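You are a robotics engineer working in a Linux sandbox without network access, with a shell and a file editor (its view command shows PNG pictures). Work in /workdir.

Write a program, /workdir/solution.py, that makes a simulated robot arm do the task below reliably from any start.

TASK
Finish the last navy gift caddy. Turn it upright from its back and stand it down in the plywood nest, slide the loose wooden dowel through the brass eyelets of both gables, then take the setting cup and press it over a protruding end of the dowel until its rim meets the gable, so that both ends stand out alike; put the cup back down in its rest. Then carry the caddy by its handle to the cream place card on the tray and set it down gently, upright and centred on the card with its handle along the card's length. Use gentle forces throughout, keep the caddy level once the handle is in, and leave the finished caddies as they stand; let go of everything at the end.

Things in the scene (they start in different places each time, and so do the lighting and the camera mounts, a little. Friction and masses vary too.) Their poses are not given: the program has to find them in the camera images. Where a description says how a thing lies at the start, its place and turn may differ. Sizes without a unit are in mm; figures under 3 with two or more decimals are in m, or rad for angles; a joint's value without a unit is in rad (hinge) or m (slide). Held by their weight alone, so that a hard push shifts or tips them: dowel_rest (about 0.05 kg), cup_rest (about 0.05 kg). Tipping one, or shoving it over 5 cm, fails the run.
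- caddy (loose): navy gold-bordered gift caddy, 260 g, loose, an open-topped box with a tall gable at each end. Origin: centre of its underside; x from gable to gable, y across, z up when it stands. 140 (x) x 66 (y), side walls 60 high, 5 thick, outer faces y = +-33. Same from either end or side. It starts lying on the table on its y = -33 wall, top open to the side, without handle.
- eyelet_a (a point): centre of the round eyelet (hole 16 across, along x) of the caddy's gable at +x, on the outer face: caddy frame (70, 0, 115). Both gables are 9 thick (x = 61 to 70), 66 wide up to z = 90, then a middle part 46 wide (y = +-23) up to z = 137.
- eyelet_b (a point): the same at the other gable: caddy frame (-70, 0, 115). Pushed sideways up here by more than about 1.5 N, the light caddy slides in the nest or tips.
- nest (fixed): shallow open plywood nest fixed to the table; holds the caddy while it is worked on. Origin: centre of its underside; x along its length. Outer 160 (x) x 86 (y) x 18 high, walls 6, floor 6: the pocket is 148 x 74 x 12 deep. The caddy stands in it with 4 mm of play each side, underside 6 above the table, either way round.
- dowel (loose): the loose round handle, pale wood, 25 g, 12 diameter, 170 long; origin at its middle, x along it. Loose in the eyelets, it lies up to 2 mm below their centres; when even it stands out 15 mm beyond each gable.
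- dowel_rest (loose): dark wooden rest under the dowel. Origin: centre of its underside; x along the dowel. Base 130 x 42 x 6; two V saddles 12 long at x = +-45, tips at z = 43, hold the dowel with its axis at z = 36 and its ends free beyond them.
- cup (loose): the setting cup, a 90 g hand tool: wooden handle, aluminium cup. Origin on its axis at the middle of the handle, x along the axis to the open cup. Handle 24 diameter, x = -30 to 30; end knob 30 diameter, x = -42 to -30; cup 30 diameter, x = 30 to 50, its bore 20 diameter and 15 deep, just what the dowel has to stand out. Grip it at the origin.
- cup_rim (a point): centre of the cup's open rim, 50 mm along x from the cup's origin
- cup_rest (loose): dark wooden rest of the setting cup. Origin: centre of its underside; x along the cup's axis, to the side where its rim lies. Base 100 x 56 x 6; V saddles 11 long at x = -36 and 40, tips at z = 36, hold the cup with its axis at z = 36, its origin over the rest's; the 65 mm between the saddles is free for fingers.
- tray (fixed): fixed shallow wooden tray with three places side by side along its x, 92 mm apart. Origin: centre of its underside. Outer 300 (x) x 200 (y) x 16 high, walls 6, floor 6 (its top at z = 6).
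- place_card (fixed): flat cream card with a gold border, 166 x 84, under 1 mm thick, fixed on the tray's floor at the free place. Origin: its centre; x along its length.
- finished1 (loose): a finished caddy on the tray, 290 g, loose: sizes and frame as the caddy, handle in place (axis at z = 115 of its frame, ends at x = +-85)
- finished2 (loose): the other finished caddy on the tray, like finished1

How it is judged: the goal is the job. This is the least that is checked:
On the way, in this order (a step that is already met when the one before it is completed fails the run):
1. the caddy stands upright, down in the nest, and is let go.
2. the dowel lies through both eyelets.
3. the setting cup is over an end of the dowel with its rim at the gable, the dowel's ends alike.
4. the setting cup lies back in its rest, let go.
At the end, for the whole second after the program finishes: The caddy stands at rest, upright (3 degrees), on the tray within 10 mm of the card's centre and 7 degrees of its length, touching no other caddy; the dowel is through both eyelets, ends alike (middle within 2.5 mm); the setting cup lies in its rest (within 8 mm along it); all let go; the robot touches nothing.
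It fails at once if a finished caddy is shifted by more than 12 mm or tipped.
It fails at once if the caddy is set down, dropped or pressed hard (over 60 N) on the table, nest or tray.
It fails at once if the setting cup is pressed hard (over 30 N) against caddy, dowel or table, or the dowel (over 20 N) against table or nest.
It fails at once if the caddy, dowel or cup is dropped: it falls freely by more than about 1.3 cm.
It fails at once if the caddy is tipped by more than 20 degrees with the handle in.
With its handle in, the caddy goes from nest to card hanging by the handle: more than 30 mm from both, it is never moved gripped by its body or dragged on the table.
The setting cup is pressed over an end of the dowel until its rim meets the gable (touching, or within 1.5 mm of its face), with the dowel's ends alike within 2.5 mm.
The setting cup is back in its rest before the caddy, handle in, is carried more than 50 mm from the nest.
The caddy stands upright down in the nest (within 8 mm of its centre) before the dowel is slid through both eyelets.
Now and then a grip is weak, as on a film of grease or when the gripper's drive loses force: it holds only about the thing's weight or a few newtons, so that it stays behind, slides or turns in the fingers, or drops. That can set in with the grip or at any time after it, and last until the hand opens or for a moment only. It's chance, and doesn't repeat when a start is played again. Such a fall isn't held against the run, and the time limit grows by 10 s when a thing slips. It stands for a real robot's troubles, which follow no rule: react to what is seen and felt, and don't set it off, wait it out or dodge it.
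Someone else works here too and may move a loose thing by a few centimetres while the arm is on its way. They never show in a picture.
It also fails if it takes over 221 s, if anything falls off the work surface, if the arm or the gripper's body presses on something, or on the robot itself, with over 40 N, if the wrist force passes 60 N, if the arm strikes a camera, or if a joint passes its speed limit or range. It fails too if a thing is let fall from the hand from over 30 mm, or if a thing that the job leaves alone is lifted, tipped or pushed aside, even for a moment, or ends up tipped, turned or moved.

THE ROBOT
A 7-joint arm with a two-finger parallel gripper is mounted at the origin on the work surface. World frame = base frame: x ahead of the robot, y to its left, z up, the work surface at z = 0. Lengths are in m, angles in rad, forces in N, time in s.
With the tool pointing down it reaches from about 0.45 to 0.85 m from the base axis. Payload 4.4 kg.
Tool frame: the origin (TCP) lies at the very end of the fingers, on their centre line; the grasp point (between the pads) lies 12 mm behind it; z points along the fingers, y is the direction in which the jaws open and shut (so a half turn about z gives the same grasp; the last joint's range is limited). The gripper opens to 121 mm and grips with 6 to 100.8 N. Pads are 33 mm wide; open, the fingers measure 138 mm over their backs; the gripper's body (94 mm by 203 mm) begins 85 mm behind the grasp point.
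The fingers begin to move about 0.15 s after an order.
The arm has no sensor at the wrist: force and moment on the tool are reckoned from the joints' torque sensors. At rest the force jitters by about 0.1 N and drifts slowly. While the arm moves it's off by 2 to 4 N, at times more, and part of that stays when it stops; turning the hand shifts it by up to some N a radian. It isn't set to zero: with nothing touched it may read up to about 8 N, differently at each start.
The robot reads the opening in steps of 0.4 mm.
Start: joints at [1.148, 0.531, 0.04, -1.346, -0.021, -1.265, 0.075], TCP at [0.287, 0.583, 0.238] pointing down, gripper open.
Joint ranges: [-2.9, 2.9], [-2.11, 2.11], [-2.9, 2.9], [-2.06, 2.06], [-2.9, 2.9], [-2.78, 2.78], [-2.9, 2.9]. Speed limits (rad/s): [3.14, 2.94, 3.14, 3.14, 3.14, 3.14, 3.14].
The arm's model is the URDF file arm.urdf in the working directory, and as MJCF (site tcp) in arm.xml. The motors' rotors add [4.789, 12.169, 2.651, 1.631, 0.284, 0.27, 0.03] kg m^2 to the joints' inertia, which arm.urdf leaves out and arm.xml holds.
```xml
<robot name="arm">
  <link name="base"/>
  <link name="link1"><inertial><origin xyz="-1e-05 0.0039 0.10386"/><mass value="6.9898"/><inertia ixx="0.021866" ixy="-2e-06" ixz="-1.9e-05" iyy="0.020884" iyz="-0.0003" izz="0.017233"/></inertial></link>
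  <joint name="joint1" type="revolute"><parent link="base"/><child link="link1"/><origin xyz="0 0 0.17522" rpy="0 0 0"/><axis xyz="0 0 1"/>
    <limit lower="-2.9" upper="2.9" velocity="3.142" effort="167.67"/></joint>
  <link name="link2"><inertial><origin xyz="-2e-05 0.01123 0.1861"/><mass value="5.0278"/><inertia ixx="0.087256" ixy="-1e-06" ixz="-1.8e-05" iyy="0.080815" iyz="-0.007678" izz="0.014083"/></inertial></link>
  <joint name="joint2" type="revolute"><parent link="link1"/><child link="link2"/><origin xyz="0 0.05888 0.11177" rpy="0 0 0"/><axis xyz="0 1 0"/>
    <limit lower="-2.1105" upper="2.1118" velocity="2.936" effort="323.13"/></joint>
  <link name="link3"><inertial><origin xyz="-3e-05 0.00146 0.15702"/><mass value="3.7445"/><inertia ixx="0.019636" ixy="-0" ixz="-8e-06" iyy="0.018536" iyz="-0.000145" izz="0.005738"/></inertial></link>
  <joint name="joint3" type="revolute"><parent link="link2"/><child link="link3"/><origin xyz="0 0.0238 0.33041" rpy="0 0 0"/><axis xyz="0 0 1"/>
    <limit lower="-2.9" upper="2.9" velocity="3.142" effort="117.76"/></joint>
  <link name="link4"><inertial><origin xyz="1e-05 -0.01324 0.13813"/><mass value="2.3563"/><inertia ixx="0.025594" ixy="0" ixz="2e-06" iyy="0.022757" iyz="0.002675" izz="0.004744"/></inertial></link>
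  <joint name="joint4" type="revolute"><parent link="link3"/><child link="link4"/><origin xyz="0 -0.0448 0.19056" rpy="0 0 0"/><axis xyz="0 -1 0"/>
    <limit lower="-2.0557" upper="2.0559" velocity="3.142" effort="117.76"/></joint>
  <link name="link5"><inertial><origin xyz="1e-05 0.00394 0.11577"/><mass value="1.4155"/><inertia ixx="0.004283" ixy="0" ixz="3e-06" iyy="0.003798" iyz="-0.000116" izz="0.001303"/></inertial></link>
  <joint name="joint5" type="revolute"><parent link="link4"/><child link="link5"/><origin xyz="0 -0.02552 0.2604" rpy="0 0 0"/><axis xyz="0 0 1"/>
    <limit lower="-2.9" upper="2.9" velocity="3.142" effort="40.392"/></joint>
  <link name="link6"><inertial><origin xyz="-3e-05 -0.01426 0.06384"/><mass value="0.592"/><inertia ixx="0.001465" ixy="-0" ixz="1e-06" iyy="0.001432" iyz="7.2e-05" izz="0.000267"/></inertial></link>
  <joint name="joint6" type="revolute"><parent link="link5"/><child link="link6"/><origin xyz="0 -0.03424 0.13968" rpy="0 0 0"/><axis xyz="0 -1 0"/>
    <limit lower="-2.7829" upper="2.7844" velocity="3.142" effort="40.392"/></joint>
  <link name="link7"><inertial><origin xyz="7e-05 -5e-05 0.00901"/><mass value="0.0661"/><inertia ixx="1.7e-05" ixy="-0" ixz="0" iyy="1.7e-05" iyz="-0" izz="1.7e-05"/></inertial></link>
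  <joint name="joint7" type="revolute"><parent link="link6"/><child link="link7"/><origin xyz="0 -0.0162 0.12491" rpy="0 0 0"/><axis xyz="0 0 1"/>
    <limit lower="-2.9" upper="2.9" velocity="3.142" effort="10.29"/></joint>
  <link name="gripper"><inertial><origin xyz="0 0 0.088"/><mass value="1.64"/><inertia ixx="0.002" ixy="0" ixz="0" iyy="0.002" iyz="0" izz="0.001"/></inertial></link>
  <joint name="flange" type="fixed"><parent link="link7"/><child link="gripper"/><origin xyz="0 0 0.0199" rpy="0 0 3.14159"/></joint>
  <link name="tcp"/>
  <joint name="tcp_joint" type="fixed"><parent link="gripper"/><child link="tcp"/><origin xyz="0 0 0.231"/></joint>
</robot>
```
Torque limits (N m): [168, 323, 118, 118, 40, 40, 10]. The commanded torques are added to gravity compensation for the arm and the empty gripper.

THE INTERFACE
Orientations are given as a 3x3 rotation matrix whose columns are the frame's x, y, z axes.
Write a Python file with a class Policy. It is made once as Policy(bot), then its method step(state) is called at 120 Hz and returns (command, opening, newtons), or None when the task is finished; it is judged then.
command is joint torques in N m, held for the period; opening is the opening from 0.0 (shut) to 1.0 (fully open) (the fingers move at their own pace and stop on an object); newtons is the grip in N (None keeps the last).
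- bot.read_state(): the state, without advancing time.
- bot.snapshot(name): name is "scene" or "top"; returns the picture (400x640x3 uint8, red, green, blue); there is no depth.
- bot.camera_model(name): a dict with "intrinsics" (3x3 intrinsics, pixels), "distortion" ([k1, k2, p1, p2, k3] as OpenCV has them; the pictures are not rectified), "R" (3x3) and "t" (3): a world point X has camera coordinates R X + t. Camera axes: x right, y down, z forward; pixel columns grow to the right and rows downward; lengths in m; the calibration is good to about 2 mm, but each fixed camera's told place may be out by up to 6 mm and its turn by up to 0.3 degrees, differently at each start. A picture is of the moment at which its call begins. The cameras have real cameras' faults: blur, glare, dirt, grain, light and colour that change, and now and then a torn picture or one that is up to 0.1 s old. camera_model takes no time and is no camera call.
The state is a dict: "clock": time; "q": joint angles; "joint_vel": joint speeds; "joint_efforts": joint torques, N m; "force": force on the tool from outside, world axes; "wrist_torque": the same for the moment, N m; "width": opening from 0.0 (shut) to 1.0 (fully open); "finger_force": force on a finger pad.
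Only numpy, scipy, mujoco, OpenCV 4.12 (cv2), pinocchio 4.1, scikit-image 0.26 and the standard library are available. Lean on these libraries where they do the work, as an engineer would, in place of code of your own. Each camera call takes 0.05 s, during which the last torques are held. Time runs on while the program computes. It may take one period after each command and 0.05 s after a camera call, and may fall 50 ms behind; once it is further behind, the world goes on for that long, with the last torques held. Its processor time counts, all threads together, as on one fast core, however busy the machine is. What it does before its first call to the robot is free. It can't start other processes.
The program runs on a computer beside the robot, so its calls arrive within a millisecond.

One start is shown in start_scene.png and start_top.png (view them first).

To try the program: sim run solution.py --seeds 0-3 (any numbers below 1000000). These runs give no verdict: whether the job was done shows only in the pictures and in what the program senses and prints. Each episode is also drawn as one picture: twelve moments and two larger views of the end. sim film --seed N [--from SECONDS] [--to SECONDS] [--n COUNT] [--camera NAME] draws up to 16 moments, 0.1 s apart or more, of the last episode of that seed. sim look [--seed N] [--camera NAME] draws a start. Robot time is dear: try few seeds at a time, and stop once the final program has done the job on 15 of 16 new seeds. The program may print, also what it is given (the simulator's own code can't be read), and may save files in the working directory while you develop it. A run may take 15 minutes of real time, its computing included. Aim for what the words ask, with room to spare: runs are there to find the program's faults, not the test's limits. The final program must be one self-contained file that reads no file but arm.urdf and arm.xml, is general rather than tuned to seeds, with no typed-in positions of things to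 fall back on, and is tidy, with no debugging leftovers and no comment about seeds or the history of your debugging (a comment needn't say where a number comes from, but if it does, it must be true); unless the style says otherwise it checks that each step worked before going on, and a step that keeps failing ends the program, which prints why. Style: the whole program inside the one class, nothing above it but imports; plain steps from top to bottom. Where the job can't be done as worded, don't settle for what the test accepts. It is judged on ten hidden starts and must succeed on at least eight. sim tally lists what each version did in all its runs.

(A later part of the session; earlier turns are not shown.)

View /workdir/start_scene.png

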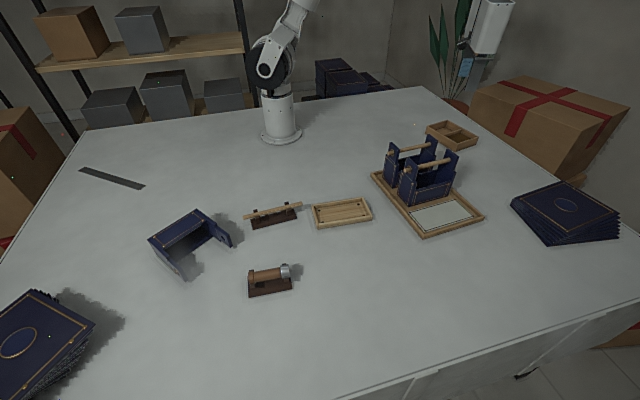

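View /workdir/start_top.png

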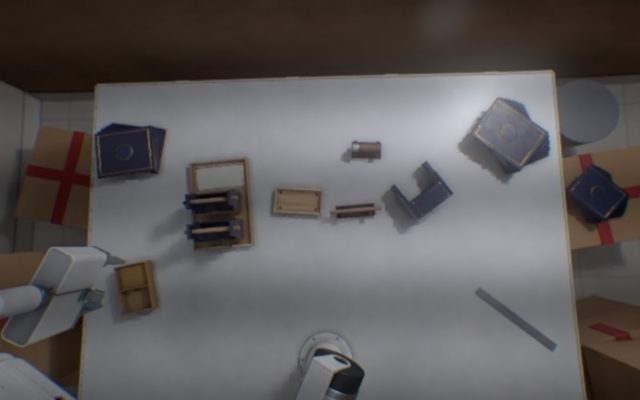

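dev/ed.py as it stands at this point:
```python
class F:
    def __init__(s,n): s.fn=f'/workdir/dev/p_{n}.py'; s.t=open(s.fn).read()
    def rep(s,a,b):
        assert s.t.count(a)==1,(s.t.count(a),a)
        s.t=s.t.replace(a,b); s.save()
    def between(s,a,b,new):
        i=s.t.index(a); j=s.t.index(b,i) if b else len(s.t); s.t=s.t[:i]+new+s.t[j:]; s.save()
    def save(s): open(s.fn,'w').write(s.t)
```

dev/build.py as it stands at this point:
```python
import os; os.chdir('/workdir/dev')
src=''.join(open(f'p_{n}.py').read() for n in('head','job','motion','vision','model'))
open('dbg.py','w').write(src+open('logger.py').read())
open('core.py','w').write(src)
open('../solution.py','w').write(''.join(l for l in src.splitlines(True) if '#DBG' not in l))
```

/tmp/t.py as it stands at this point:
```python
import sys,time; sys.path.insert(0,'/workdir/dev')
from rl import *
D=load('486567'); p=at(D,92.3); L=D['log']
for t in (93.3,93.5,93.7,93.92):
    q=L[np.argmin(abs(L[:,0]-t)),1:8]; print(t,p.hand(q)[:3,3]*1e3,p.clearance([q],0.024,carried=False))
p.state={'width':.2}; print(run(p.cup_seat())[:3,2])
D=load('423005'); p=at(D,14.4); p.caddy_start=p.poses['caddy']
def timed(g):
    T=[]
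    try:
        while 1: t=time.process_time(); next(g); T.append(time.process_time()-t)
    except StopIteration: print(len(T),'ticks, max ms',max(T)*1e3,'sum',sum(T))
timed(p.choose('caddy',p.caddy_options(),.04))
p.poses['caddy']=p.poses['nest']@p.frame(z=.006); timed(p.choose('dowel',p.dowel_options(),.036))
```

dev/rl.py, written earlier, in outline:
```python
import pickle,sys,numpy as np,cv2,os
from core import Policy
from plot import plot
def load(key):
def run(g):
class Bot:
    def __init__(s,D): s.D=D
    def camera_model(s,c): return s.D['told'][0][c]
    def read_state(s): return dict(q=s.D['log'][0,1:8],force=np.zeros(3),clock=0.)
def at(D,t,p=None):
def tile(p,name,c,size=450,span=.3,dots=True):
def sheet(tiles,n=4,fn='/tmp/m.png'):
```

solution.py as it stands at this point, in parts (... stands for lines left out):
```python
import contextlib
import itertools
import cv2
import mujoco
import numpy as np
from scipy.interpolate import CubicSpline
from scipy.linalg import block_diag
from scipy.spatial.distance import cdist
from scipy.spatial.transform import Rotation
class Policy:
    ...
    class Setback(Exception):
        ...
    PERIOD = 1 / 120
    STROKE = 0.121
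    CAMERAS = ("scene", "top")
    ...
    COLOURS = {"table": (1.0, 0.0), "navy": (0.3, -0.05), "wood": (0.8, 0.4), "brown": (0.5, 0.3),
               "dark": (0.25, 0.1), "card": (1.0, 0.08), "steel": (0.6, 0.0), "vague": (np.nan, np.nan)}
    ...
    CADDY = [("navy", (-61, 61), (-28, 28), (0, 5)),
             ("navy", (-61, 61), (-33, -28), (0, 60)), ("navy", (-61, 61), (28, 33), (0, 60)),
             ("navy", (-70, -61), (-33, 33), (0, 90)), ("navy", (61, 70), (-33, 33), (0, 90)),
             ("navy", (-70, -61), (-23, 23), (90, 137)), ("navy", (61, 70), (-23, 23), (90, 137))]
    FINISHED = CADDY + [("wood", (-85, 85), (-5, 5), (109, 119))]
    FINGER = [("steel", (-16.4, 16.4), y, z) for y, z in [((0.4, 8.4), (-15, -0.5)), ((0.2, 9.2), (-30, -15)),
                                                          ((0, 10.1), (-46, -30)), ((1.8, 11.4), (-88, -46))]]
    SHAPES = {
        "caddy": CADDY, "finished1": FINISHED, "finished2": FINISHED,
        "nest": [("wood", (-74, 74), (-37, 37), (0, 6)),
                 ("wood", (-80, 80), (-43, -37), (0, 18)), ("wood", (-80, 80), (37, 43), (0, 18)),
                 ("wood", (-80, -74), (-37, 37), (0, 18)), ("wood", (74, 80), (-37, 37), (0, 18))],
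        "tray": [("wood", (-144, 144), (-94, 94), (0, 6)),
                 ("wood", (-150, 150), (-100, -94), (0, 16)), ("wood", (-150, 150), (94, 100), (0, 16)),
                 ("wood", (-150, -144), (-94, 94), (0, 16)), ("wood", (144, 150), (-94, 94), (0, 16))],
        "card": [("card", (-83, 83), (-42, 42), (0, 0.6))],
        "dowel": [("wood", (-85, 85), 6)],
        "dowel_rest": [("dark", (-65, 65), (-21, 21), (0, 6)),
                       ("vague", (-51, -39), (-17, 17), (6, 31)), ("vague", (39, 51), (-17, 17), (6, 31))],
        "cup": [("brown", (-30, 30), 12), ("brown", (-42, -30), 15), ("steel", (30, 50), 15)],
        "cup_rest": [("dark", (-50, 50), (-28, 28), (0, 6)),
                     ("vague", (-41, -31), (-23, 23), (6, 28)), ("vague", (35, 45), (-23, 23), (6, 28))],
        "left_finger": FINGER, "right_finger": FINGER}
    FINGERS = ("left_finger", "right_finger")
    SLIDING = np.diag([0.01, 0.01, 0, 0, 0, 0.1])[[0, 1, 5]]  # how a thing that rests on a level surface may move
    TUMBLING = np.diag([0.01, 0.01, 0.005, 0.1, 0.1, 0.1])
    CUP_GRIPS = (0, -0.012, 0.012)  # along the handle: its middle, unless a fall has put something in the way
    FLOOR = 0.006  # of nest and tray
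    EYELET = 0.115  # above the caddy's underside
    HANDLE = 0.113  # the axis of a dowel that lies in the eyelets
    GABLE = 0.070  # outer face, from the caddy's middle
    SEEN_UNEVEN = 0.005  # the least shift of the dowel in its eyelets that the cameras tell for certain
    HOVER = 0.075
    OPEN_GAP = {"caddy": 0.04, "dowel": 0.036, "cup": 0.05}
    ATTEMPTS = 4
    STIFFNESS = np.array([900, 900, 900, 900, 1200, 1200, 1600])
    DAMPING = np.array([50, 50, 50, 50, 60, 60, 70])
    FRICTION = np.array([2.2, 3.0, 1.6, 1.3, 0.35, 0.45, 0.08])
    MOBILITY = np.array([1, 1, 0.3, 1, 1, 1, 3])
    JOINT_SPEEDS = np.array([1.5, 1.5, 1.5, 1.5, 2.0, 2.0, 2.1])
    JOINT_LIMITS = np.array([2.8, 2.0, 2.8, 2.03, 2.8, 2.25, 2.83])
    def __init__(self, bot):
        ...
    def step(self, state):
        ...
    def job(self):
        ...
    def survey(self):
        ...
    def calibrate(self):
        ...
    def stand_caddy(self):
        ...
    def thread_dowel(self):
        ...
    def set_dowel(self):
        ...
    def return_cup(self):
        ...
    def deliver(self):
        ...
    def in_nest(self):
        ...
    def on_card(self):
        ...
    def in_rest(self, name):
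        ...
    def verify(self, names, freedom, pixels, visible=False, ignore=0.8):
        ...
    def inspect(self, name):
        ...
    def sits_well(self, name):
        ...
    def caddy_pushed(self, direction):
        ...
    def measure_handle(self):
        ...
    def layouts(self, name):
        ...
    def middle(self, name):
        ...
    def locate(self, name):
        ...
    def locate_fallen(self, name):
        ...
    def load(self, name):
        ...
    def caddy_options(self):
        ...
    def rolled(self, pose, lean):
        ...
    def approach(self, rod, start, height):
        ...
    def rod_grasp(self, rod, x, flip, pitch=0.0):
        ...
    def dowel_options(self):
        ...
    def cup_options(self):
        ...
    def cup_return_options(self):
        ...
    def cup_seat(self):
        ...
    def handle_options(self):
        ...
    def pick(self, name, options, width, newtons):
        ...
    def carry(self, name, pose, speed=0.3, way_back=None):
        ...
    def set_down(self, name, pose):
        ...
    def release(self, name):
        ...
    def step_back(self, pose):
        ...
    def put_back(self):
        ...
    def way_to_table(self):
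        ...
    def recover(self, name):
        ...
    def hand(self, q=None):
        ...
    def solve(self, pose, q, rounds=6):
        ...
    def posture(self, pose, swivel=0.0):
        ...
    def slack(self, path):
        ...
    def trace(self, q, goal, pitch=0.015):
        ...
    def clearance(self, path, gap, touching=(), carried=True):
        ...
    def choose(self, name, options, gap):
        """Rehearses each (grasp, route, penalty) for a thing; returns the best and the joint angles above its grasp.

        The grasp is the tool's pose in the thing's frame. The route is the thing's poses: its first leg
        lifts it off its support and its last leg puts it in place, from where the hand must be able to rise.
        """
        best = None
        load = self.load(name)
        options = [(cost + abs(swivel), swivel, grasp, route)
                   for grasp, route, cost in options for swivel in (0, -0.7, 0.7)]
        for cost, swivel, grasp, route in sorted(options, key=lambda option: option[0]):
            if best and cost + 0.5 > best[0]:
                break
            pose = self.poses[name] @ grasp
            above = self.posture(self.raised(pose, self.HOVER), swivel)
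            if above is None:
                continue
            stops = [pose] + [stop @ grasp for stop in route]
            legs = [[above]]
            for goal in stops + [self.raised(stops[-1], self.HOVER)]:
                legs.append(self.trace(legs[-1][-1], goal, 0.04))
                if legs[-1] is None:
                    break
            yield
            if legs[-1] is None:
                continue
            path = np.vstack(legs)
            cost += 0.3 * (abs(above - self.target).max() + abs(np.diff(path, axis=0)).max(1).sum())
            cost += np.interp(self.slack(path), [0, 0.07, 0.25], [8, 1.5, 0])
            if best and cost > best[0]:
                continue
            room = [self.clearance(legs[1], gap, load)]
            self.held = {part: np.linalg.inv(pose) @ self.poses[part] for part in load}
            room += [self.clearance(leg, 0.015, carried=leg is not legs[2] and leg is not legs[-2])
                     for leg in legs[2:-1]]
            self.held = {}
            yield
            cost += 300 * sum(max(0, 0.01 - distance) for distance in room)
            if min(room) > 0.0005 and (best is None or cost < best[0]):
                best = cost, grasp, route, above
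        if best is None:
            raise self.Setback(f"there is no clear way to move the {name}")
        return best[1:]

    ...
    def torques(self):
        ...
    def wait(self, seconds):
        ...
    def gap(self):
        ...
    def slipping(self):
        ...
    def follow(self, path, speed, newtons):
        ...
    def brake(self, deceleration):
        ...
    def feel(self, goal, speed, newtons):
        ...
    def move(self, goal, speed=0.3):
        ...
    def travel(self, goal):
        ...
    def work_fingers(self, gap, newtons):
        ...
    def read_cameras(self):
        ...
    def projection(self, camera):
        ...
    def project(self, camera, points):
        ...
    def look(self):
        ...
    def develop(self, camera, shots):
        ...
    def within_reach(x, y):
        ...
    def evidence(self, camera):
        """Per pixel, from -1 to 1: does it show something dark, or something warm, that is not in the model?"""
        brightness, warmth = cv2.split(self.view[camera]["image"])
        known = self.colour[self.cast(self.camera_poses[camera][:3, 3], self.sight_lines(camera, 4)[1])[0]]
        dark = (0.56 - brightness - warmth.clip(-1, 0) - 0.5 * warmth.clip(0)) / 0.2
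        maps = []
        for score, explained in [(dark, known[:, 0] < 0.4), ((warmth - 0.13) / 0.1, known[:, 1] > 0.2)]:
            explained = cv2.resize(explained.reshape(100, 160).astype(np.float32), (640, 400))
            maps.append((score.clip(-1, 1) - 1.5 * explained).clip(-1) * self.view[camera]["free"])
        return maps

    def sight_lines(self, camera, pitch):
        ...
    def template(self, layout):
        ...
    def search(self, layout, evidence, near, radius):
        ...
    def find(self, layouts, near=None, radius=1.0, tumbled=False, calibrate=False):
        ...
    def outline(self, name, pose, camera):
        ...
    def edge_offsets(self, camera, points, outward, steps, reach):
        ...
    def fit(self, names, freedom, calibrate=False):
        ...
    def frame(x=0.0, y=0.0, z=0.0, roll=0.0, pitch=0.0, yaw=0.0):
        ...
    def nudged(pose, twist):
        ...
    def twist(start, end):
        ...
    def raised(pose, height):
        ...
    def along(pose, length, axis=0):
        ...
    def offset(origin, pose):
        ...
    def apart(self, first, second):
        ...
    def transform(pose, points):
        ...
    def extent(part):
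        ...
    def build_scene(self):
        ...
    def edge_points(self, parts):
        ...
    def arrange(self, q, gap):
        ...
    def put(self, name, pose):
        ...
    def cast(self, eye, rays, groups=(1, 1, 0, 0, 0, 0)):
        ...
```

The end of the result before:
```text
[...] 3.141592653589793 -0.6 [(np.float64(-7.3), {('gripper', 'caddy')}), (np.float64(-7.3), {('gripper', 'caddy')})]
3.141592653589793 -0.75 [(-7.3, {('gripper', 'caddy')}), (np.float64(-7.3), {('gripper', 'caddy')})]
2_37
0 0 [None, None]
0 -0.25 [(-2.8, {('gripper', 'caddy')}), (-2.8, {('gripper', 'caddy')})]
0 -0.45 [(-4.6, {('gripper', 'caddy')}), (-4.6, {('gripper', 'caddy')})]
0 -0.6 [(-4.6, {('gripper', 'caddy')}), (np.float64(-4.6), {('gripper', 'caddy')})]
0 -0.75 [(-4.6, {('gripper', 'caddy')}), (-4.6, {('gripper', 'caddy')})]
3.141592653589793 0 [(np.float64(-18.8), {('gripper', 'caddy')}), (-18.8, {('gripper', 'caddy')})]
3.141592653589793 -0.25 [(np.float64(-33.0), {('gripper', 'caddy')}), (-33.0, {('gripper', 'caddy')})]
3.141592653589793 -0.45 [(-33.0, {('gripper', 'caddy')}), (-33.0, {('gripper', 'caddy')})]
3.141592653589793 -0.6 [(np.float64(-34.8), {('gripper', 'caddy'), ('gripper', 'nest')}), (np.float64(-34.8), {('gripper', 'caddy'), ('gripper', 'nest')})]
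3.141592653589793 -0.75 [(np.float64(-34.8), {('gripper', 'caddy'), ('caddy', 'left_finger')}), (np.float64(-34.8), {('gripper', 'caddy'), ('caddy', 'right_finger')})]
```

```bash
cd /workdir/dev && python - <<'E'
from ed import F
m=F('motion')
m.between('''        best = None
        load = self.load(name)''','''            if best and cost + 0.5''','''        best, load, ranked = None, self.load(name), []
        for index, (grasp, route, cost) in enumerate(options):
            ranked += [(cost + abs(swivel), swivel, grasp, route) for swivel in (0, -0.7, 0.7)]
            if index % 10 == 9:
                yield
        for cost, swivel, grasp, route in sorted(ranked, key=lambda option: option[0]):
''')
E
cd ..; python dev/build.py; python /tmp/t.py | tail -4; awk 'length>120{print FNR": "$0}' solution.py; md5sum solution.py; sim run solution.py --seeds 115-119
```

```text
   plan caddy 4.45 [ 0.46  1.   -0.76 -1.88 -0.38 -0.65  2.1 ] [[0.0, -0.643, -0.766], [0.066, -0.008, 0.079]]
93 ticks, max ms 26.262801999999972 sum 0.6211993830000029
   plan dowel 5.23 [-0.14  0.56 -0.02 -1.74 -0.04 -1.09  1.43] [[0.0, 0.247, -0.969], [-0.079, 0.003, -0.012]]
258 ticks, max ms 6.904003999999908 sum 0.9714850419999999
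b7f70433d0e59c3cbac9ab169c65b33d  solution.py
seed 115: ran (88.99 s)
  peaks (forces smoothed over 0.04 s; joint_speed as a share of its limit): {'wrist_N': 6.03, 'joint_speed': 0.65}
  printed:
    87.7 s: the finished caddy stands on the card.
seed 116: ran (102.17 s, 0.06 s of it while the program computed)
  peaks (forces smoothed over 0.04 s; joint_speed as a share of its limit): {'wrist_N': 4.98, 'joint_speed': 0.66}
  printed:
    79.2 s: trying to carry the caddy to the card, but the caddy slipped in the fingers.
    100.9 s: the finished caddy stands on the card.
seed 117: ran (105.88 s)
  peaks (forces smoothed over 0.04 s; joint_speed as a share of its limit): {'wrist_N': 5.38, 'joint_speed': 0.66}; upsets: ['caddy was moved 29 mm at 12.7 s']
  printed:
    83.2 s: trying to carry the caddy to the card, but the caddy slipped in the fingers.
    104.6 s: the finished caddy stands on the card.
seed 118: ran (95.44 s)
  peaks (forces smoothed over 0.04 s; joint_speed as a share of its limit): {'wrist_N': 5.59, 'joint_speed': 0.65}; upsets: ['caddy was moved 15 mm at 12.1 s']
  printed:
    94.1 s: the finished caddy stands on the card.
seed 119: ran (104.37 s, 0.05 s of it while the program computed)
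  peaks (forces smoothed over 0.04 s; joint_speed as a share of its limit): {'wrist_N': 7.61, 'joint_speed': 0.65}; upsets: ['caddy was moved 27 mm at 12.5 s']
  printed:
    103.1 s: the finished caddy stands on the card.
seed 115 drawn, picture: /workdir/pics/film_75_115.png
seed 116 drawn, picture: /workdir/pics/film_75_116.png
seed 117 drawn, picture: /workdir/pics/film_75_117.png
seed 118 drawn, picture: /workdir/pics/film_75_118.png
seed 119 drawn, picture: /workdir/pics/film_75_119.png
5 run
```

```bash
cd /workdir && sim film --seed 116 --from 76 --to 88 --n 12 --camera scene; sim run dev/dbg.py --seeds 116,114; python - <<'E'
import sys,glob,os; sys.path.insert(0,'dev')
from rl import *
for fn in sorted(glob.glob('dev/data/run_*.pkl'),key=os.path.getmtime)[-16:]:
    D=load(fn[-10:-4]); L=D['log']
    for n in D['note']:
        w=n.split()
        if w[1]=='gap' and abs(float(w[3])-40)<1:
            t=float(w[0]); M=L[(L[:,0]>t)&(L[:,0]<t+8.5)]; M=M[M[:,23]<.01]
            print(fn[-10:-4],t,'gap',(M[:,21].min()*121).round(1),(M[:,21].max()*121).round(1),'ff',M[:,22].min().round(1),M[:,22].max().round(1))
E
```

```text
picture: /workdir/pics/part_8_116.png
seed 116: ran (91.26 s, 0.05 s of it while the program computed)
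  peaks (forces smoothed over 0.04 s; joint_speed as a share of its limit): {'wrist_N': 4.89, 'joint_speed': 0.66}
  printed:
    KEY 045535
    90.0 s: the finished caddy stands on the card.
seed 114: ran (89.35 s, 0.17 s of it while the program computed)
  peaks (forces smoothed over 0.04 s; joint_speed as a share of its limit): {'wrist_N': 5.89, 'joint_speed': 0.66}
  printed:
    KEY 681706
    88.0 s: the finished caddy stands on the card.
seed 114 drawn, picture: /workdir/pics/film_77_114.png
seed 116 drawn, picture: /workdir/pics/film_77_116.png
2 run
502723 80.4 gap 11.2 11.2 ff 40.0 40.0
649311 110.7 gap 10.8 12.0 ff 2.2 16.8
649311 123.5 gap 11.2 11.2 ff 40.0 40.0
902201 91.7 gap 0.4 20.1 ff 0.0 40.0
902201 106.5 gap 10.4 11.6 ff 5.9 39.7
902201 119.9 gap 10.8 11.6 ff 5.9 39.3
902201 134.3 gap 11.2 11.6 ff 5.8 40.0
505626 87.5 gap 11.2 11.2 ff 40.0 40.0
389814 75.6 gap 2.3 20.1 ff 0.0 40.0
527392 109.5 gap 11.2 11.2 ff 40.0 40.0
146909 120.3 gap 1.5 20.1 ff 0.0 40.0
146909 132.2 gap 11.2 11.2 ff 40.0 40.0
486567 105.7 gap 11.2 11.2 ff 40.0 40.0
411740 108.0 gap 11.2 11.2 ff 40.0 40.0
538986 152.8 gap 11.2 11.2 ff 40.0 40.0
045535 79.2 gap 11.2 11.2 ff 40.0 40.0
681706 76.7 gap 11.2 11.2 ff 40.0 40.0
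```

View /workdir/pics/part_8_116.png

```bash
cd /workdir && sim run solution.py --seeds 120-123
```

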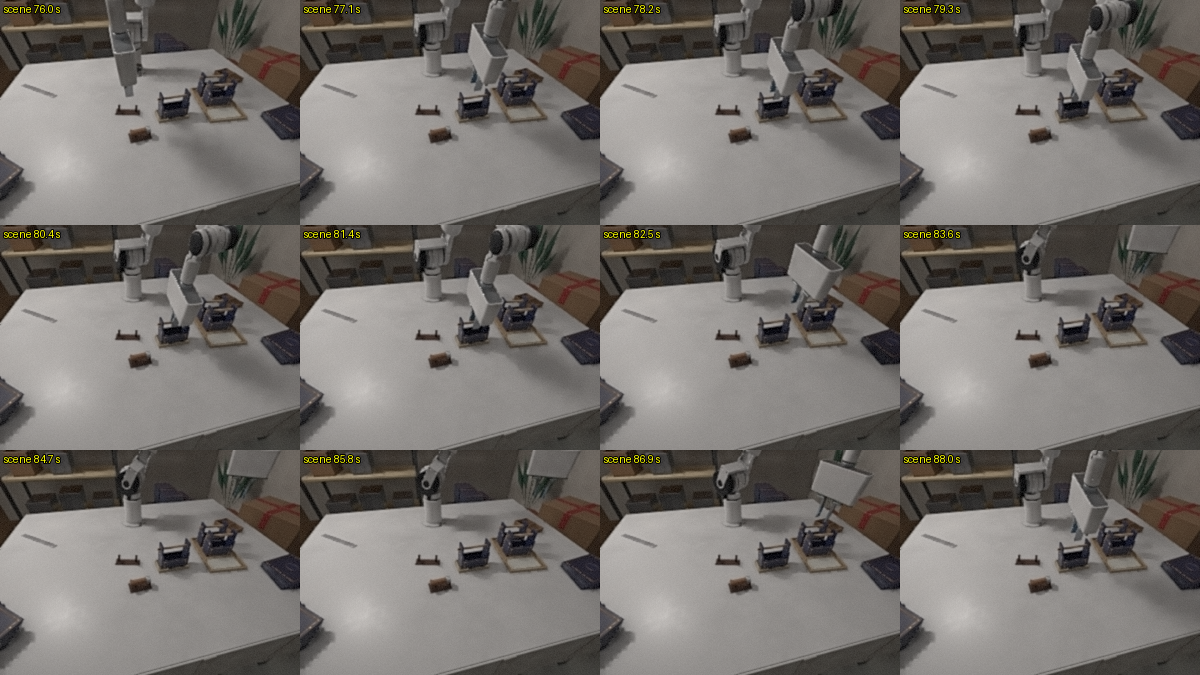

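```text
seed 120: ran (88.98 s, 0.05 s of it while the program computed)
  peaks (forces smoothed over 0.04 s; joint_speed as a share of its limit): {'wrist_N': 4.29, 'joint_speed': 0.65}
  printed:
    87.7 s: the finished caddy stands on the card.
seed 121: ran (94.42 s, 0.11 s of it while the program computed)
  peaks (forces smoothed over 0.04 s; joint_speed as a share of its limit): {'wrist_N': 5.27, 'joint_speed': 0.66}; upsets: ['caddy was moved 15 mm at 12.3 s']
  printed:
    93.1 s: the finished caddy stands on the card.
seed 122: ran (97.38 s)
  peaks (forces smoothed over 0.04 s; joint_speed as a share of its limit): {'wrist_N': 4.86, 'joint_speed': 0.65}; upsets: ['caddy was moved 25 mm at 12.8 s']
  printed:
    96.1 s: the finished caddy stands on the card.
seed 123: ran (12.87 s, 0.17 s of it while the program computed)
  peaks (forces smoothed over 0.04 s; joint_speed as a share of its limit): {'wrist_N': 0.04, 'joint_speed': 0.0}
  printed:
    2.9 s: trying to find the things, but the caddy is not to be seen.
    5.9 s: trying to find the things, but the caddy is not to be seen.
    8.8 s: trying to find the things, but the caddy is not to be seen.
    11.6 s: trying to find the things, but the caddy is not to be seen.
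    Stopped: could not find the things in 4 attempts.
seed 120 drawn, picture: /workdir/pics/film_81_120.png
seed 121 drawn, picture: /workdir/pics/film_81_121.png
seed 122 drawn, picture: /workdir/pics/film_81_122.png
seed 123 drawn, picture: /workdir/pics/film_81_123.png
4 run
```

```bash
cd /workdir && sim run dev/dbg.py --seeds 123; K=$(ls -t dev/data | head -1 | tr -dc 0-9); python dev/rl.py $K | head -42; python - <<E
import sys; sys.path.insert(0,'dev')
from rl import *
D=load('$K'); v=D['view'][0]
cv2.imwrite('/tmp/m.png',np.vstack([cv2.resize(cv2.imdecode(v['im'][c],1)[...,::-1],None,fx=2,fy=2,interpolation=cv2.INTER_CUBIC) for c in ('scene','top')]))
E
```

View /tmp/m.png

```text
seed 123: ran (12.99 s, 0.48 s of it while the program computed)
  peaks (forces smoothed over 0.04 s; joint_speed as a share of its limit): {'wrist_N': 0.05, 'joint_speed': 0.0}
  printed:
    KEY 989959
    3.1 s: trying to find the things, but the caddy is not to be seen.
    6.0 s: trying to find the things, but the caddy is not to be seen.
    8.9 s: trying to find the things, but the caddy is not to be seen.
    11.7 s: trying to find the things, but the caddy is not to be seen.
    Stopped: could not find the things in 4 attempts.
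seed 123 drawn, picture: /workdir/pics/film_82_123.png
1 run
1.3 fit tray 3 0.837 2.099 930 [ -2.52  -1.78   0.     0.     0.   -73.76]
1.4 fit tray 3 0.493 1.957 1025 [ 5.37 -0.37  0.    0.    0.   25.37]
1.5 fit tray 3 0.262 2.100 1053 [ 3.13 -6.92  0.    0.    0.   28.86]
1.5 fit tray 3 0.437 2.452 1029 [ 6.69  2.16  0.    0.    0.   28.23]
1.6 fit tray 3 0.231 1.213 968 [-1.51  3.33  0.    0.    0.   27.38]
1.6 find ['tray', 'card', 'finished1', 'finished2'] [((0.84), 0.37), ((0.49), 0.29), ((0.26), 0.28), ((0.44), 0.28), ((0.23), 0.23)]
1.9 fit nest 3 0.917 2.416 166 [-2.79 -7.69  0.    0.    0.   21.  ]
2.0 fit nest 3 0.804 5.278 166 [16.6   4.13  0.    0.    0.   19.64]
2.0 find ['nest'] [((0.92), 0.79), ((0.8), 0.64)]
2.2 fit cup_rest 3 0.419 2.111 217 [ -6.44  -2.76   0.     0.     0.   -11.98]
2.3 fit cup_rest 3 0.448 0.655 211 [ 0.31  3.11  0.    0.    0.   -4.59]
2.3 fit cup_rest 3 0.537 3.030 170 [ -1.58   6.1    0.     0.     0.   153.96]
2.3 find ['cup_rest', 'cup'] [((0.42), 0.3), ((0.45), 0.3), ((0.54), 0.29)]
2.6 fit dowel_rest 3 0.806 1.646 280 [ 0.73  3.32  0.    0.    0.   69.32]
2.6 fit dowel_rest 3 0.595 1.136 285 [-1.08  0.89  0.    0.    0.   66.57]
2.7 fit dowel_rest 3 0.774 3.813 288 [ 12.6   -0.84   0.     0.     0.   -35.5 ]
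2.7 find ['dowel_rest', 'dowel'] [((0.81), 0.35), ((0.6), 0.32), ((0.77), 0.26)]
3.0 fit caddy 3 0.378 2.856 176 [   4.44    0.     -0.84    0.   -147.45   -0.  ]
3.0 fit caddy 3 0.162 0.892 171 [-2.48  0.    0.26  0.   -7.55 -0.  ]
3.1 fit caddy 3 0.103 0.857 218 [ 1.63  0.   -1.21  0.    3.05  0.  ]
3.1 find ['caddy'] [((0.38), 0.4), ((0.16), 0.39), ((0.1), 0.37)]
4.4 fit tray 3 0.844 2.372 932 [ -3.65  -1.91   0.     0.     0.   -73.74]
4.4 fit tray 3 0.499 1.136 1028 [ 2.31 -0.76  0.    0.    0.   25.51]
4.5 fit tray 3 0.269 1.107 1044 [ 2.42  0.93  0.    0.    0.   28.68]
4.6 fit tray 3 0.437 2.226 1060 [  3.59  -2.75   0.     0.     0.   -74.09]
4.6 find ['tray', 'card', 'finished1', 'finished2'] [((0.84), 0.37), ((0.5), 0.31), ((0.27), 0.3), ((0.44), 0.27)]
4.8 fit nest 3 0.925 2.075 164 [-2.5  -6.79  0.    0.    0.   15.62]
4.8 find ['nest'] [((0.93), 0.8)]
5.1 fit cup_rest 3 0.579 2.229 171 [-1.44  5.45  0.    0.    0.   58.63]
5.2 fit cup_rest 3 0.806 2.437 163 [ -6.48  -2.12   0.     0.     0.   -38.25]
5.2 fit cup_rest 3 0.153 1.228 120 [ -3.01   3.78   0.     0.     0.   -80.13]
5.2 find ['cup_rest', 'cup'] [((0.58), 0.3), ((0.81), 0.27), ((0.15), 0.24)]
5.5 fit dowel_rest 3 0.804 1.506 280 [ 0.45  2.77  0.    0.    0.   68.08]
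5.5 fit dowel_rest 3 0.586 1.095 285 [-0.09  0.61  0.    0.    0.   65.05]
5.6 fit dowel_rest 3 0.573 0.761 288 [  1.42  -0.21   0.     0.     0.   -36.67]
5.6 find ['dowel_rest', 'dowel'] [((0.8), 0.35), ((0.59), 0.32), ((0.57), 0.26)]
5.9 fit caddy 3 0.192 1.842 197 [ 6.17  0.   -0.22  0.    1.99  0.  ]
5.9 fit caddy 3 0.388 0.961 176 [  2.09   0.    -1.59   0.   -42.05  -0.  ]
6.0 fit caddy 3 0.105 0.722 218 [ 1.81  0.   -0.86  0.    0.05  0.  ]
6.0 find ['caddy'] [((0.19), 0.39), ((0.39), 0.38), ((0.1), 0.36)]
7.3 fit tray 3 0.845 2.402 941 [ -3.85  -1.81   0.     0.     0.   -73.9 ]
7.3 fit tray 3 0.498 1.192 1028 [ 2.56 -0.87  0.    0.    0.   25.5 ]
Traceback (most recent call last):
  File "/workdir/dev/rl.py", line 46, in <module>
    if not a: print(*[n for n in D['note'] if float(n.split()[0])>float(os.environ.get('T',0))],sep='\n'); curves(D)
                                                                                                           ~~~~~~^^^
  File "/workdir/dev/rl.py", line 43, in curves
    plot(L[:,0],[('pos',H),('perr',(T-H)*1e3),('qerr',(L[:,8:15]-L[:,1:8])*1e3),('force',L[:,15:18]),('mom',L[:,18:21]),('gap',np.minimum(L[:,21]*121,50)),('ff',L[:,22])])
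    ~~~~^^^^^^^^^^^^^^^^^^^^^^^^^^^^^^^^^^^^^^^^^^^^^^^^^^^^^^^^^^^^^^^^^^^^^^^^^^^^^^^^^^^^^^^^^^^^^^^^^^^^^^^^^^^^^^^^^^^^^^^^^^^^^^^^^^^^^^^^^^^^^^^^^^^^^^^^^^^^^^^^^^^
  File "/workdir/dev/plot.py", line 11, in plot
    y0=int(H-5-(0-lo)/(hi-lo)*(H-10)); cv2.line(im,(0,y0),(W,y0),(200,)*3)
                                       ~~~~~~~~^^^^^^^^^^^^^^^^^^^^^^^^^^^
cv2.error: OpenCV(4.12.0) :-1: error: (-5:Bad argument) in function 'line'
> Overload resolution failed:
>  - Can't parse 'pt1'. Sequence item with index 1 has a wrong type
>  - Can't parse 'pt1'. Sequence item with index 1 has a wrong type
```

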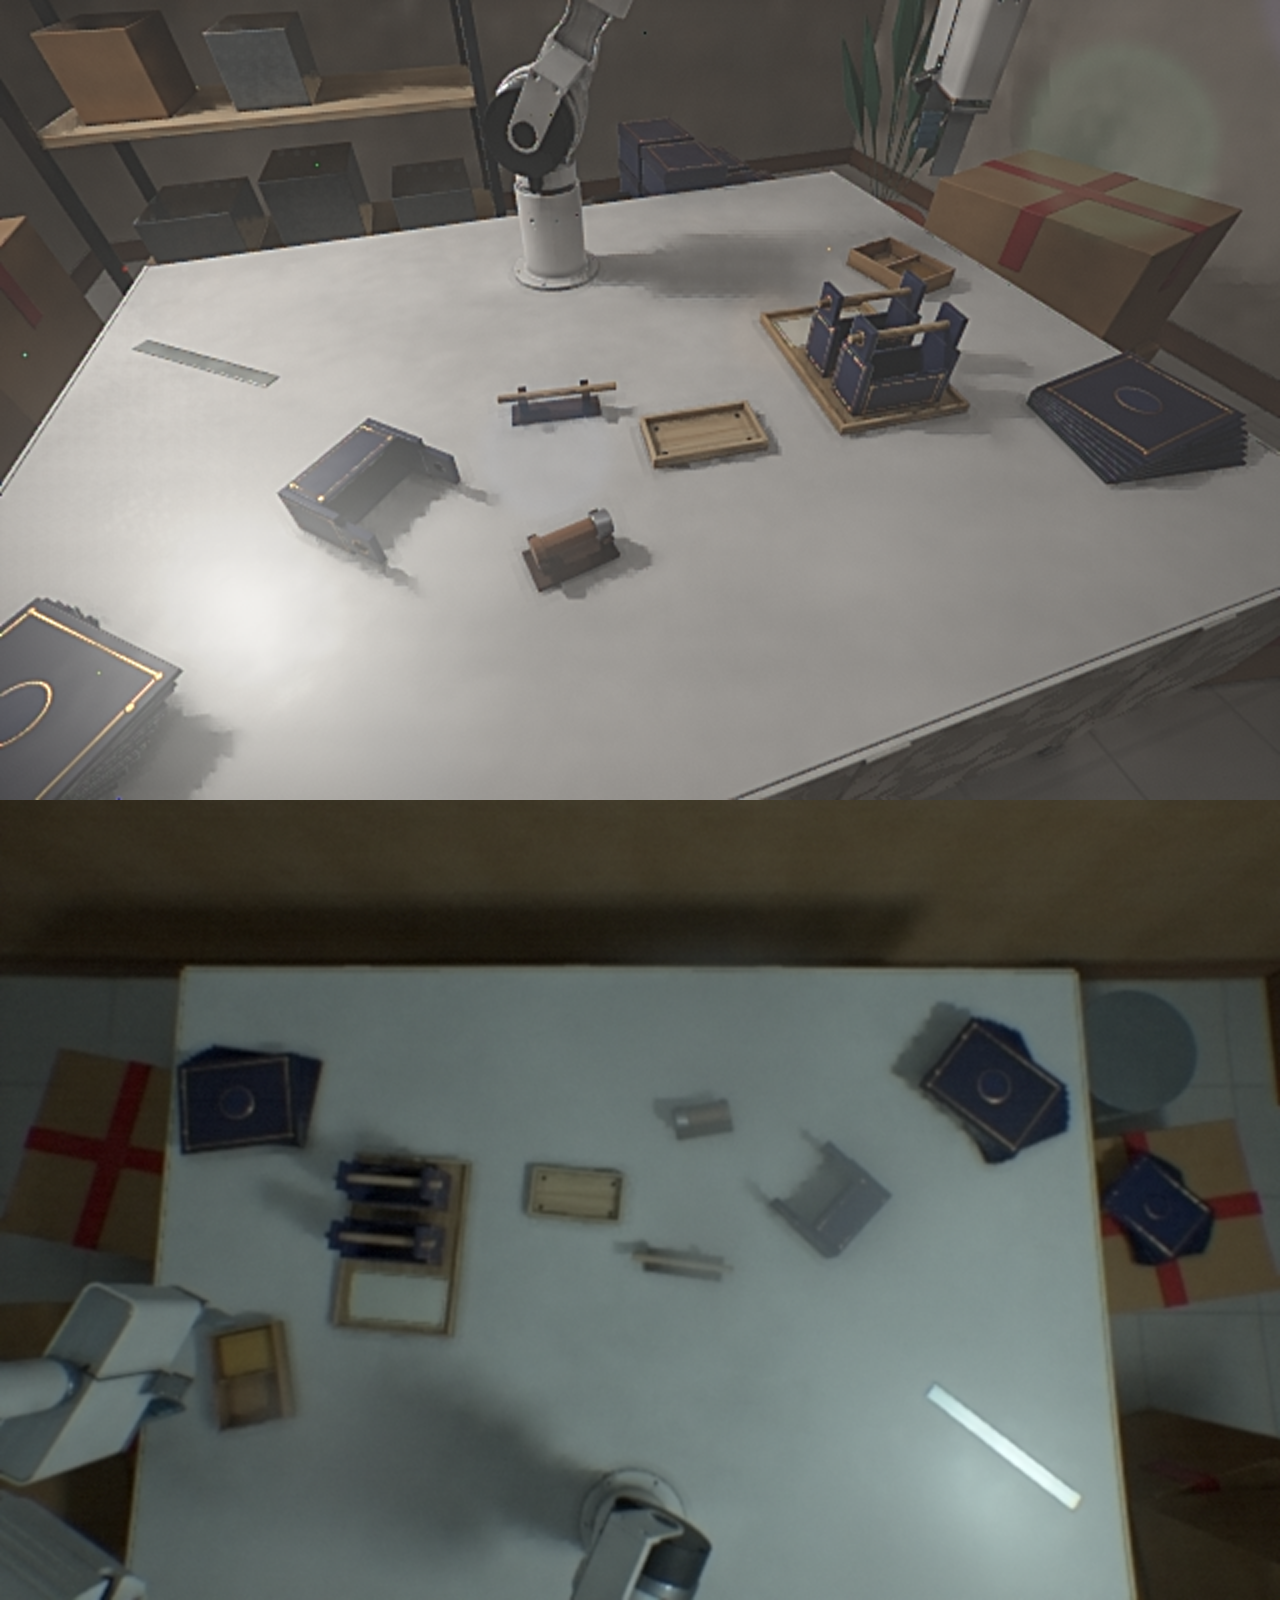

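```bash
cd /workdir/dev && ls data | tr '\n' ' '; cat > veil.py <<'E'
from rl import *
import glob
def views():
    out={}
    for fn in sorted(glob.glob('dev/data/run_*.pkl')):
        D=load(fn[-10:-4]); out[fn[-10:-4]]=D
    return out
if __name__=='__main__':
    D=load('989959'); p=at(D,0); 
    ims=[np.hstack([np.clip(p.view[c]['image'][...,0]*180,0,255),np.clip(128+p.view[c]['image'][...,1]*300,0,255)]) for c in p.CAMERAS]
    cv2.imwrite('/tmp/m.png',np.vstack(ims))
    for c,(u,v) in (('scene',(175,232)),('scene',(158,258)),('scene',(205,245)),('top',(422,205)),('top',(390,190)),('top',(195,192))): print(c,p.view[c]['image'][v-2:v+3,u-2:u+3].mean((0,1)))
E
python veil.py
```

View /tmp/m.png

```text
ctl.pkl fing.pkl poses_0.pkl poses_1.pkl poses_10.pkl poses_11.pkl poses_12.pkl poses_13.pkl poses_14.pkl poses_15.pkl poses_2.pkl poses_3.pkl poses_4.pkl poses_5.pkl poses_6.pkl poses_7.pkl poses_8.pkl poses_9.pkl run_045535.pkl run_146909.pkl run_161582.pkl run_199475.pkl run_361964.pkl run_389814.pkl run_411740.pkl run_423005.pkl run_486567.pkl run_502723.pkl run_505626.pkl run_524385.pkl run_527392.pkl run_538986.pkl run_601204.pkl run_649311.pkl run_681706.pkl run_902201.pkl run_967969.pkl run_989959.pkl s_146909.pkl s_161582.pkl s_181210.pkl s_199475.pkl s_361964.pkl s_389814.pkl s_502723.pkl s_505626.pkl s_524385.pkl s_527392.pkl s_538986.pkl s_601204.pkl s_649311.pkl s_902201.pkl s_956186.pkl s_967969.pkl scene [ 0.65 -0.05]
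scene [ 0.68 -0.01]
scene [ 0.64 -0.  ]
top [ 0.65 -0.05]
top [1.01 0.01]
top [0.45 0.13]
[ WARN:0@0.580] global loadsave.cpp:1063 imwrite_ Unsupported depth image for selected encoder is fallbacked to CV_8U.
```

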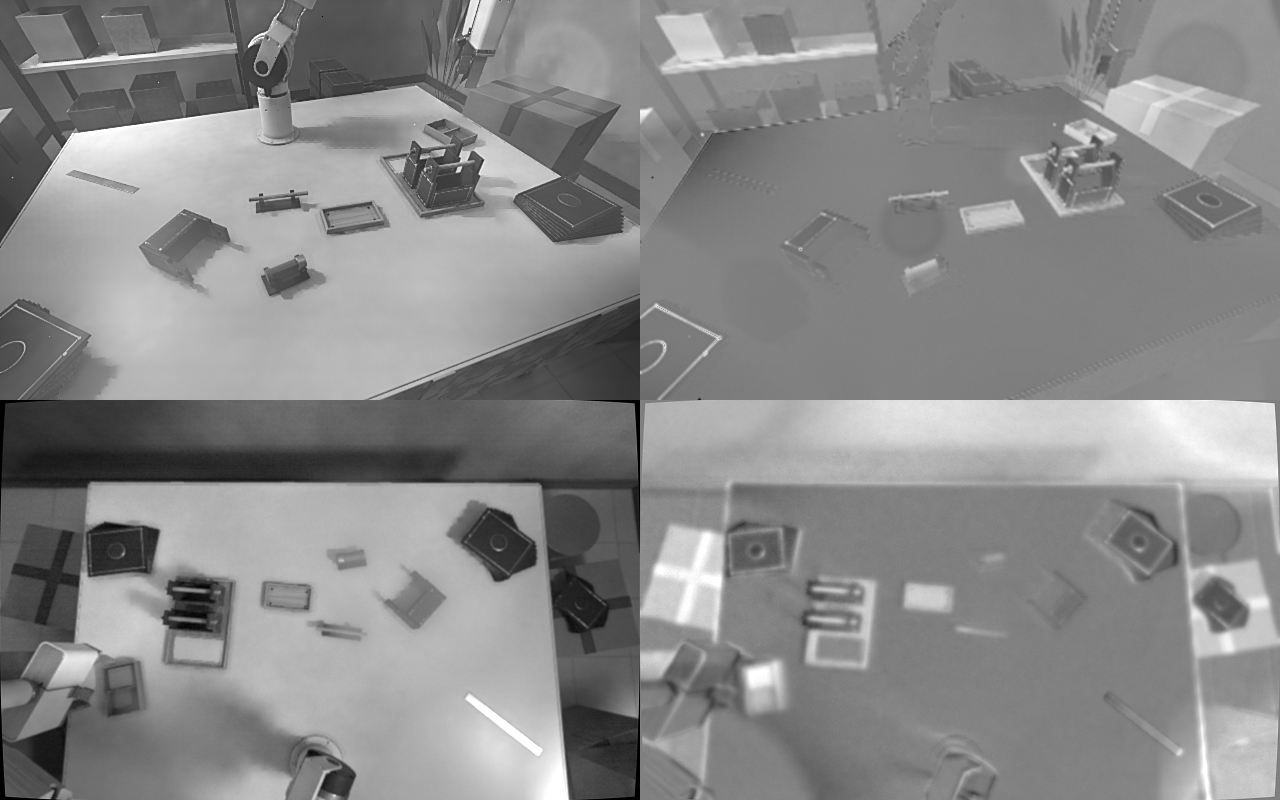

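```bash
cd /workdir/dev && cp core.py core_old.py && python - <<'E'
from ed import F
v=F('vision')
v.rep('''        brightness, warmth = cv2.split(self.view[camera]["image"])
''','''        brightness, warmth = cv2.split(self.view[camera]["image"])
        # Glare and dirt wash things out, so the contrast is stretched until the darkest spot nearby is like navy.
        darkest = cv2.blur(cv2.erode(cv2.blur(brightness, (5, 5)), np.ones((41, 41))), (15, 15))
        gain = 0.7 / (1 - darkest.clip(0.3, 0.7))
        brightness, warmth = 1 - gain * (1 - brightness), gain * warmth
''')
E
cd ..; python dev/build.py; cd dev; cat > veil2.py <<'E'
from rl import *
import glob,core,core_old
from multiprocessing import Pool
NEW,OLD=core.Policy,core_old.Policy
for P in (NEW,OLD): P.note=lambda s,*a:None
def err(p,a,b,n):
    e=np.linalg.norm(a[:3,3]-b[:3,3]); c=abs(a[:3,0]@b[:3,0]) if n in('nest','dowel','caddy','card','tray') else a[:3,0]@b[:3,0]
    return e*1e3+100*np.arccos(min(1,c))
def haze(p,raw,c,pts,rng):
    im=np.median(raw,0).astype(np.float32); Y,X=np.mgrid[:400,:640]; a=np.zeros((400,640))
    for u in p.project(c,pts):
        if rng.random()<.6: a=np.maximum(a,rng.uniform(.3,.6)*np.exp(-.5*((X-u[0]-rng.normal(0,15))**2+(Y-u[1]-rng.normal(0,15))**2)/rng.uniform(30,70)**2))
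    tab=np.percentile(im[150:330,200:450].reshape(-1,3),70,axis=0)
    return [np.clip(im+(tab-im)*a[...,None],0,255).astype(np.uint8)]*3
def job(fn):
    key=fn[-10:-4]; D=load(key); out=[]
    ts=[float(n.split()[0]) for n in D['note'] if 'DONE find' in n]
    ref=[v for v in D['view'] if v['t']>ts[0]][0]['poses'] if ts else None
    v0=[v for v in D['view'] if not ts or v['t']<ts[0]][-1]
    for hz in (0,1,2):
        row=[]
        for P in (NEW,OLD):
            p=P(Bot(D)); p.view={'q':v0['q'],'gap':v0['gap']}; p.look=lambda:iter(()); rng=np.random.default_rng(int(key)+hz)
            for c in p.CAMERAS:
                raw=[cv2.imdecode(v0['im'][c],1)]*3
                if hz: raw=haze(p,raw,c,np.array([ref[n][:3,3] for n in('caddy','cup','dowel','nest','tray')]),rng)
                p.view[c]=p.develop(c,raw)
            try:
                run(p.survey()); ref=ref or dict(p.poses)
                E={n:err(p,p.poses[n],ref[n],n) for n in('caddy','cup','dowel','nest','card')}; w=max(E,key=E.get); row.append(f'{w} {E[w]:.0f}'+(' BAD' if E[w]>12 else ''))
            except P.Setback as e: row.append('FAIL '+str(e).split()[1])
        out.append(' / '.join(row))
    return key+'  '+' | '.join(f'{o:32}' for o in out)
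with Pool(4) as pool: print(*pool.map(job,sorted(glob.glob('dev/data/run_*.pkl'))),sep='\n')
E
OMP_NUM_THREADS=1 python veil2.py
```

```text
045535  nest 1 / card 0                  | nest 2 / FAIL caddy              | nest 1 / FAIL caddy             
146909  dowel 1 / caddy 0                | nest 1 / FAIL dowel_rest         | nest 1 / FAIL caddy             
161582  caddy 2 / dowel 0                | caddy 1 / FAIL dowel_rest        | FAIL caddy / FAIL cup_rest      
199475  nest 1 / cup 0                   | nest 1 / FAIL cup_rest           | dowel 1 / FAIL caddy            
361964  nest 0 / dowel 0                 | caddy 1 / cup 264 BAD            | dowel 0 / dowel 0               
389814  nest 1 / nest 0                  | nest 1 / FAIL dowel_rest         | nest 1 / nest 1                 
411740  nest 0 / nest 0                  | cup 1 / FAIL caddy               | dowel 0 / FAIL cup_rest         
423005  nest 0 / card 0                  | cup 1 / cup 329 BAD              | caddy 1 / FAIL caddy            
486567  nest 1 / caddy 0                 | nest 1 / FAIL cup_rest           | dowel 1 / FAIL caddy            
502723  dowel 1 / caddy 0                | dowel 1 / FAIL dowel_rest        | cup 1 / caddy 1                 
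505626  nest 1 / nest 0                  | caddy 1 / FAIL caddy             | cup 1 / FAIL cup_rest           
524385  card 1 / dowel 0                 | card 1 / card 1                  | card 1 / card 1                 
527392  nest 0 / dowel 0                 | cup 1 / FAIL cup_rest            | cup 577 BAD / FAIL cup_rest     
538986  nest 0 / nest 0                  | dowel 1 / card 1                 | cup 1 / FAIL dowel_rest         
601204  nest 0 / caddy 0                 | nest 0 / FAIL caddy              | caddy 1 / caddy 1               
649311  caddy 0 / caddy 0                | nest 1 / cup 499 BAD             | dowel 1 / cup 1                 
681706  nest 0 / dowel 0                 | cup 3 / cup 3                    | cup 1 / cup 290 BAD             
902201  nest 1 / nest 0                  | nest 1 / FAIL cup_rest           | nest 1 / nest 1                 
967969  caddy 0 / cup 0                  | caddy 1 / nest 1                 | caddy 1 / FAIL dowel_rest       
989959  caddy 0 / FAIL caddy             | nest 1 / FAIL cup_rest           | nest 1 / FAIL tray
```

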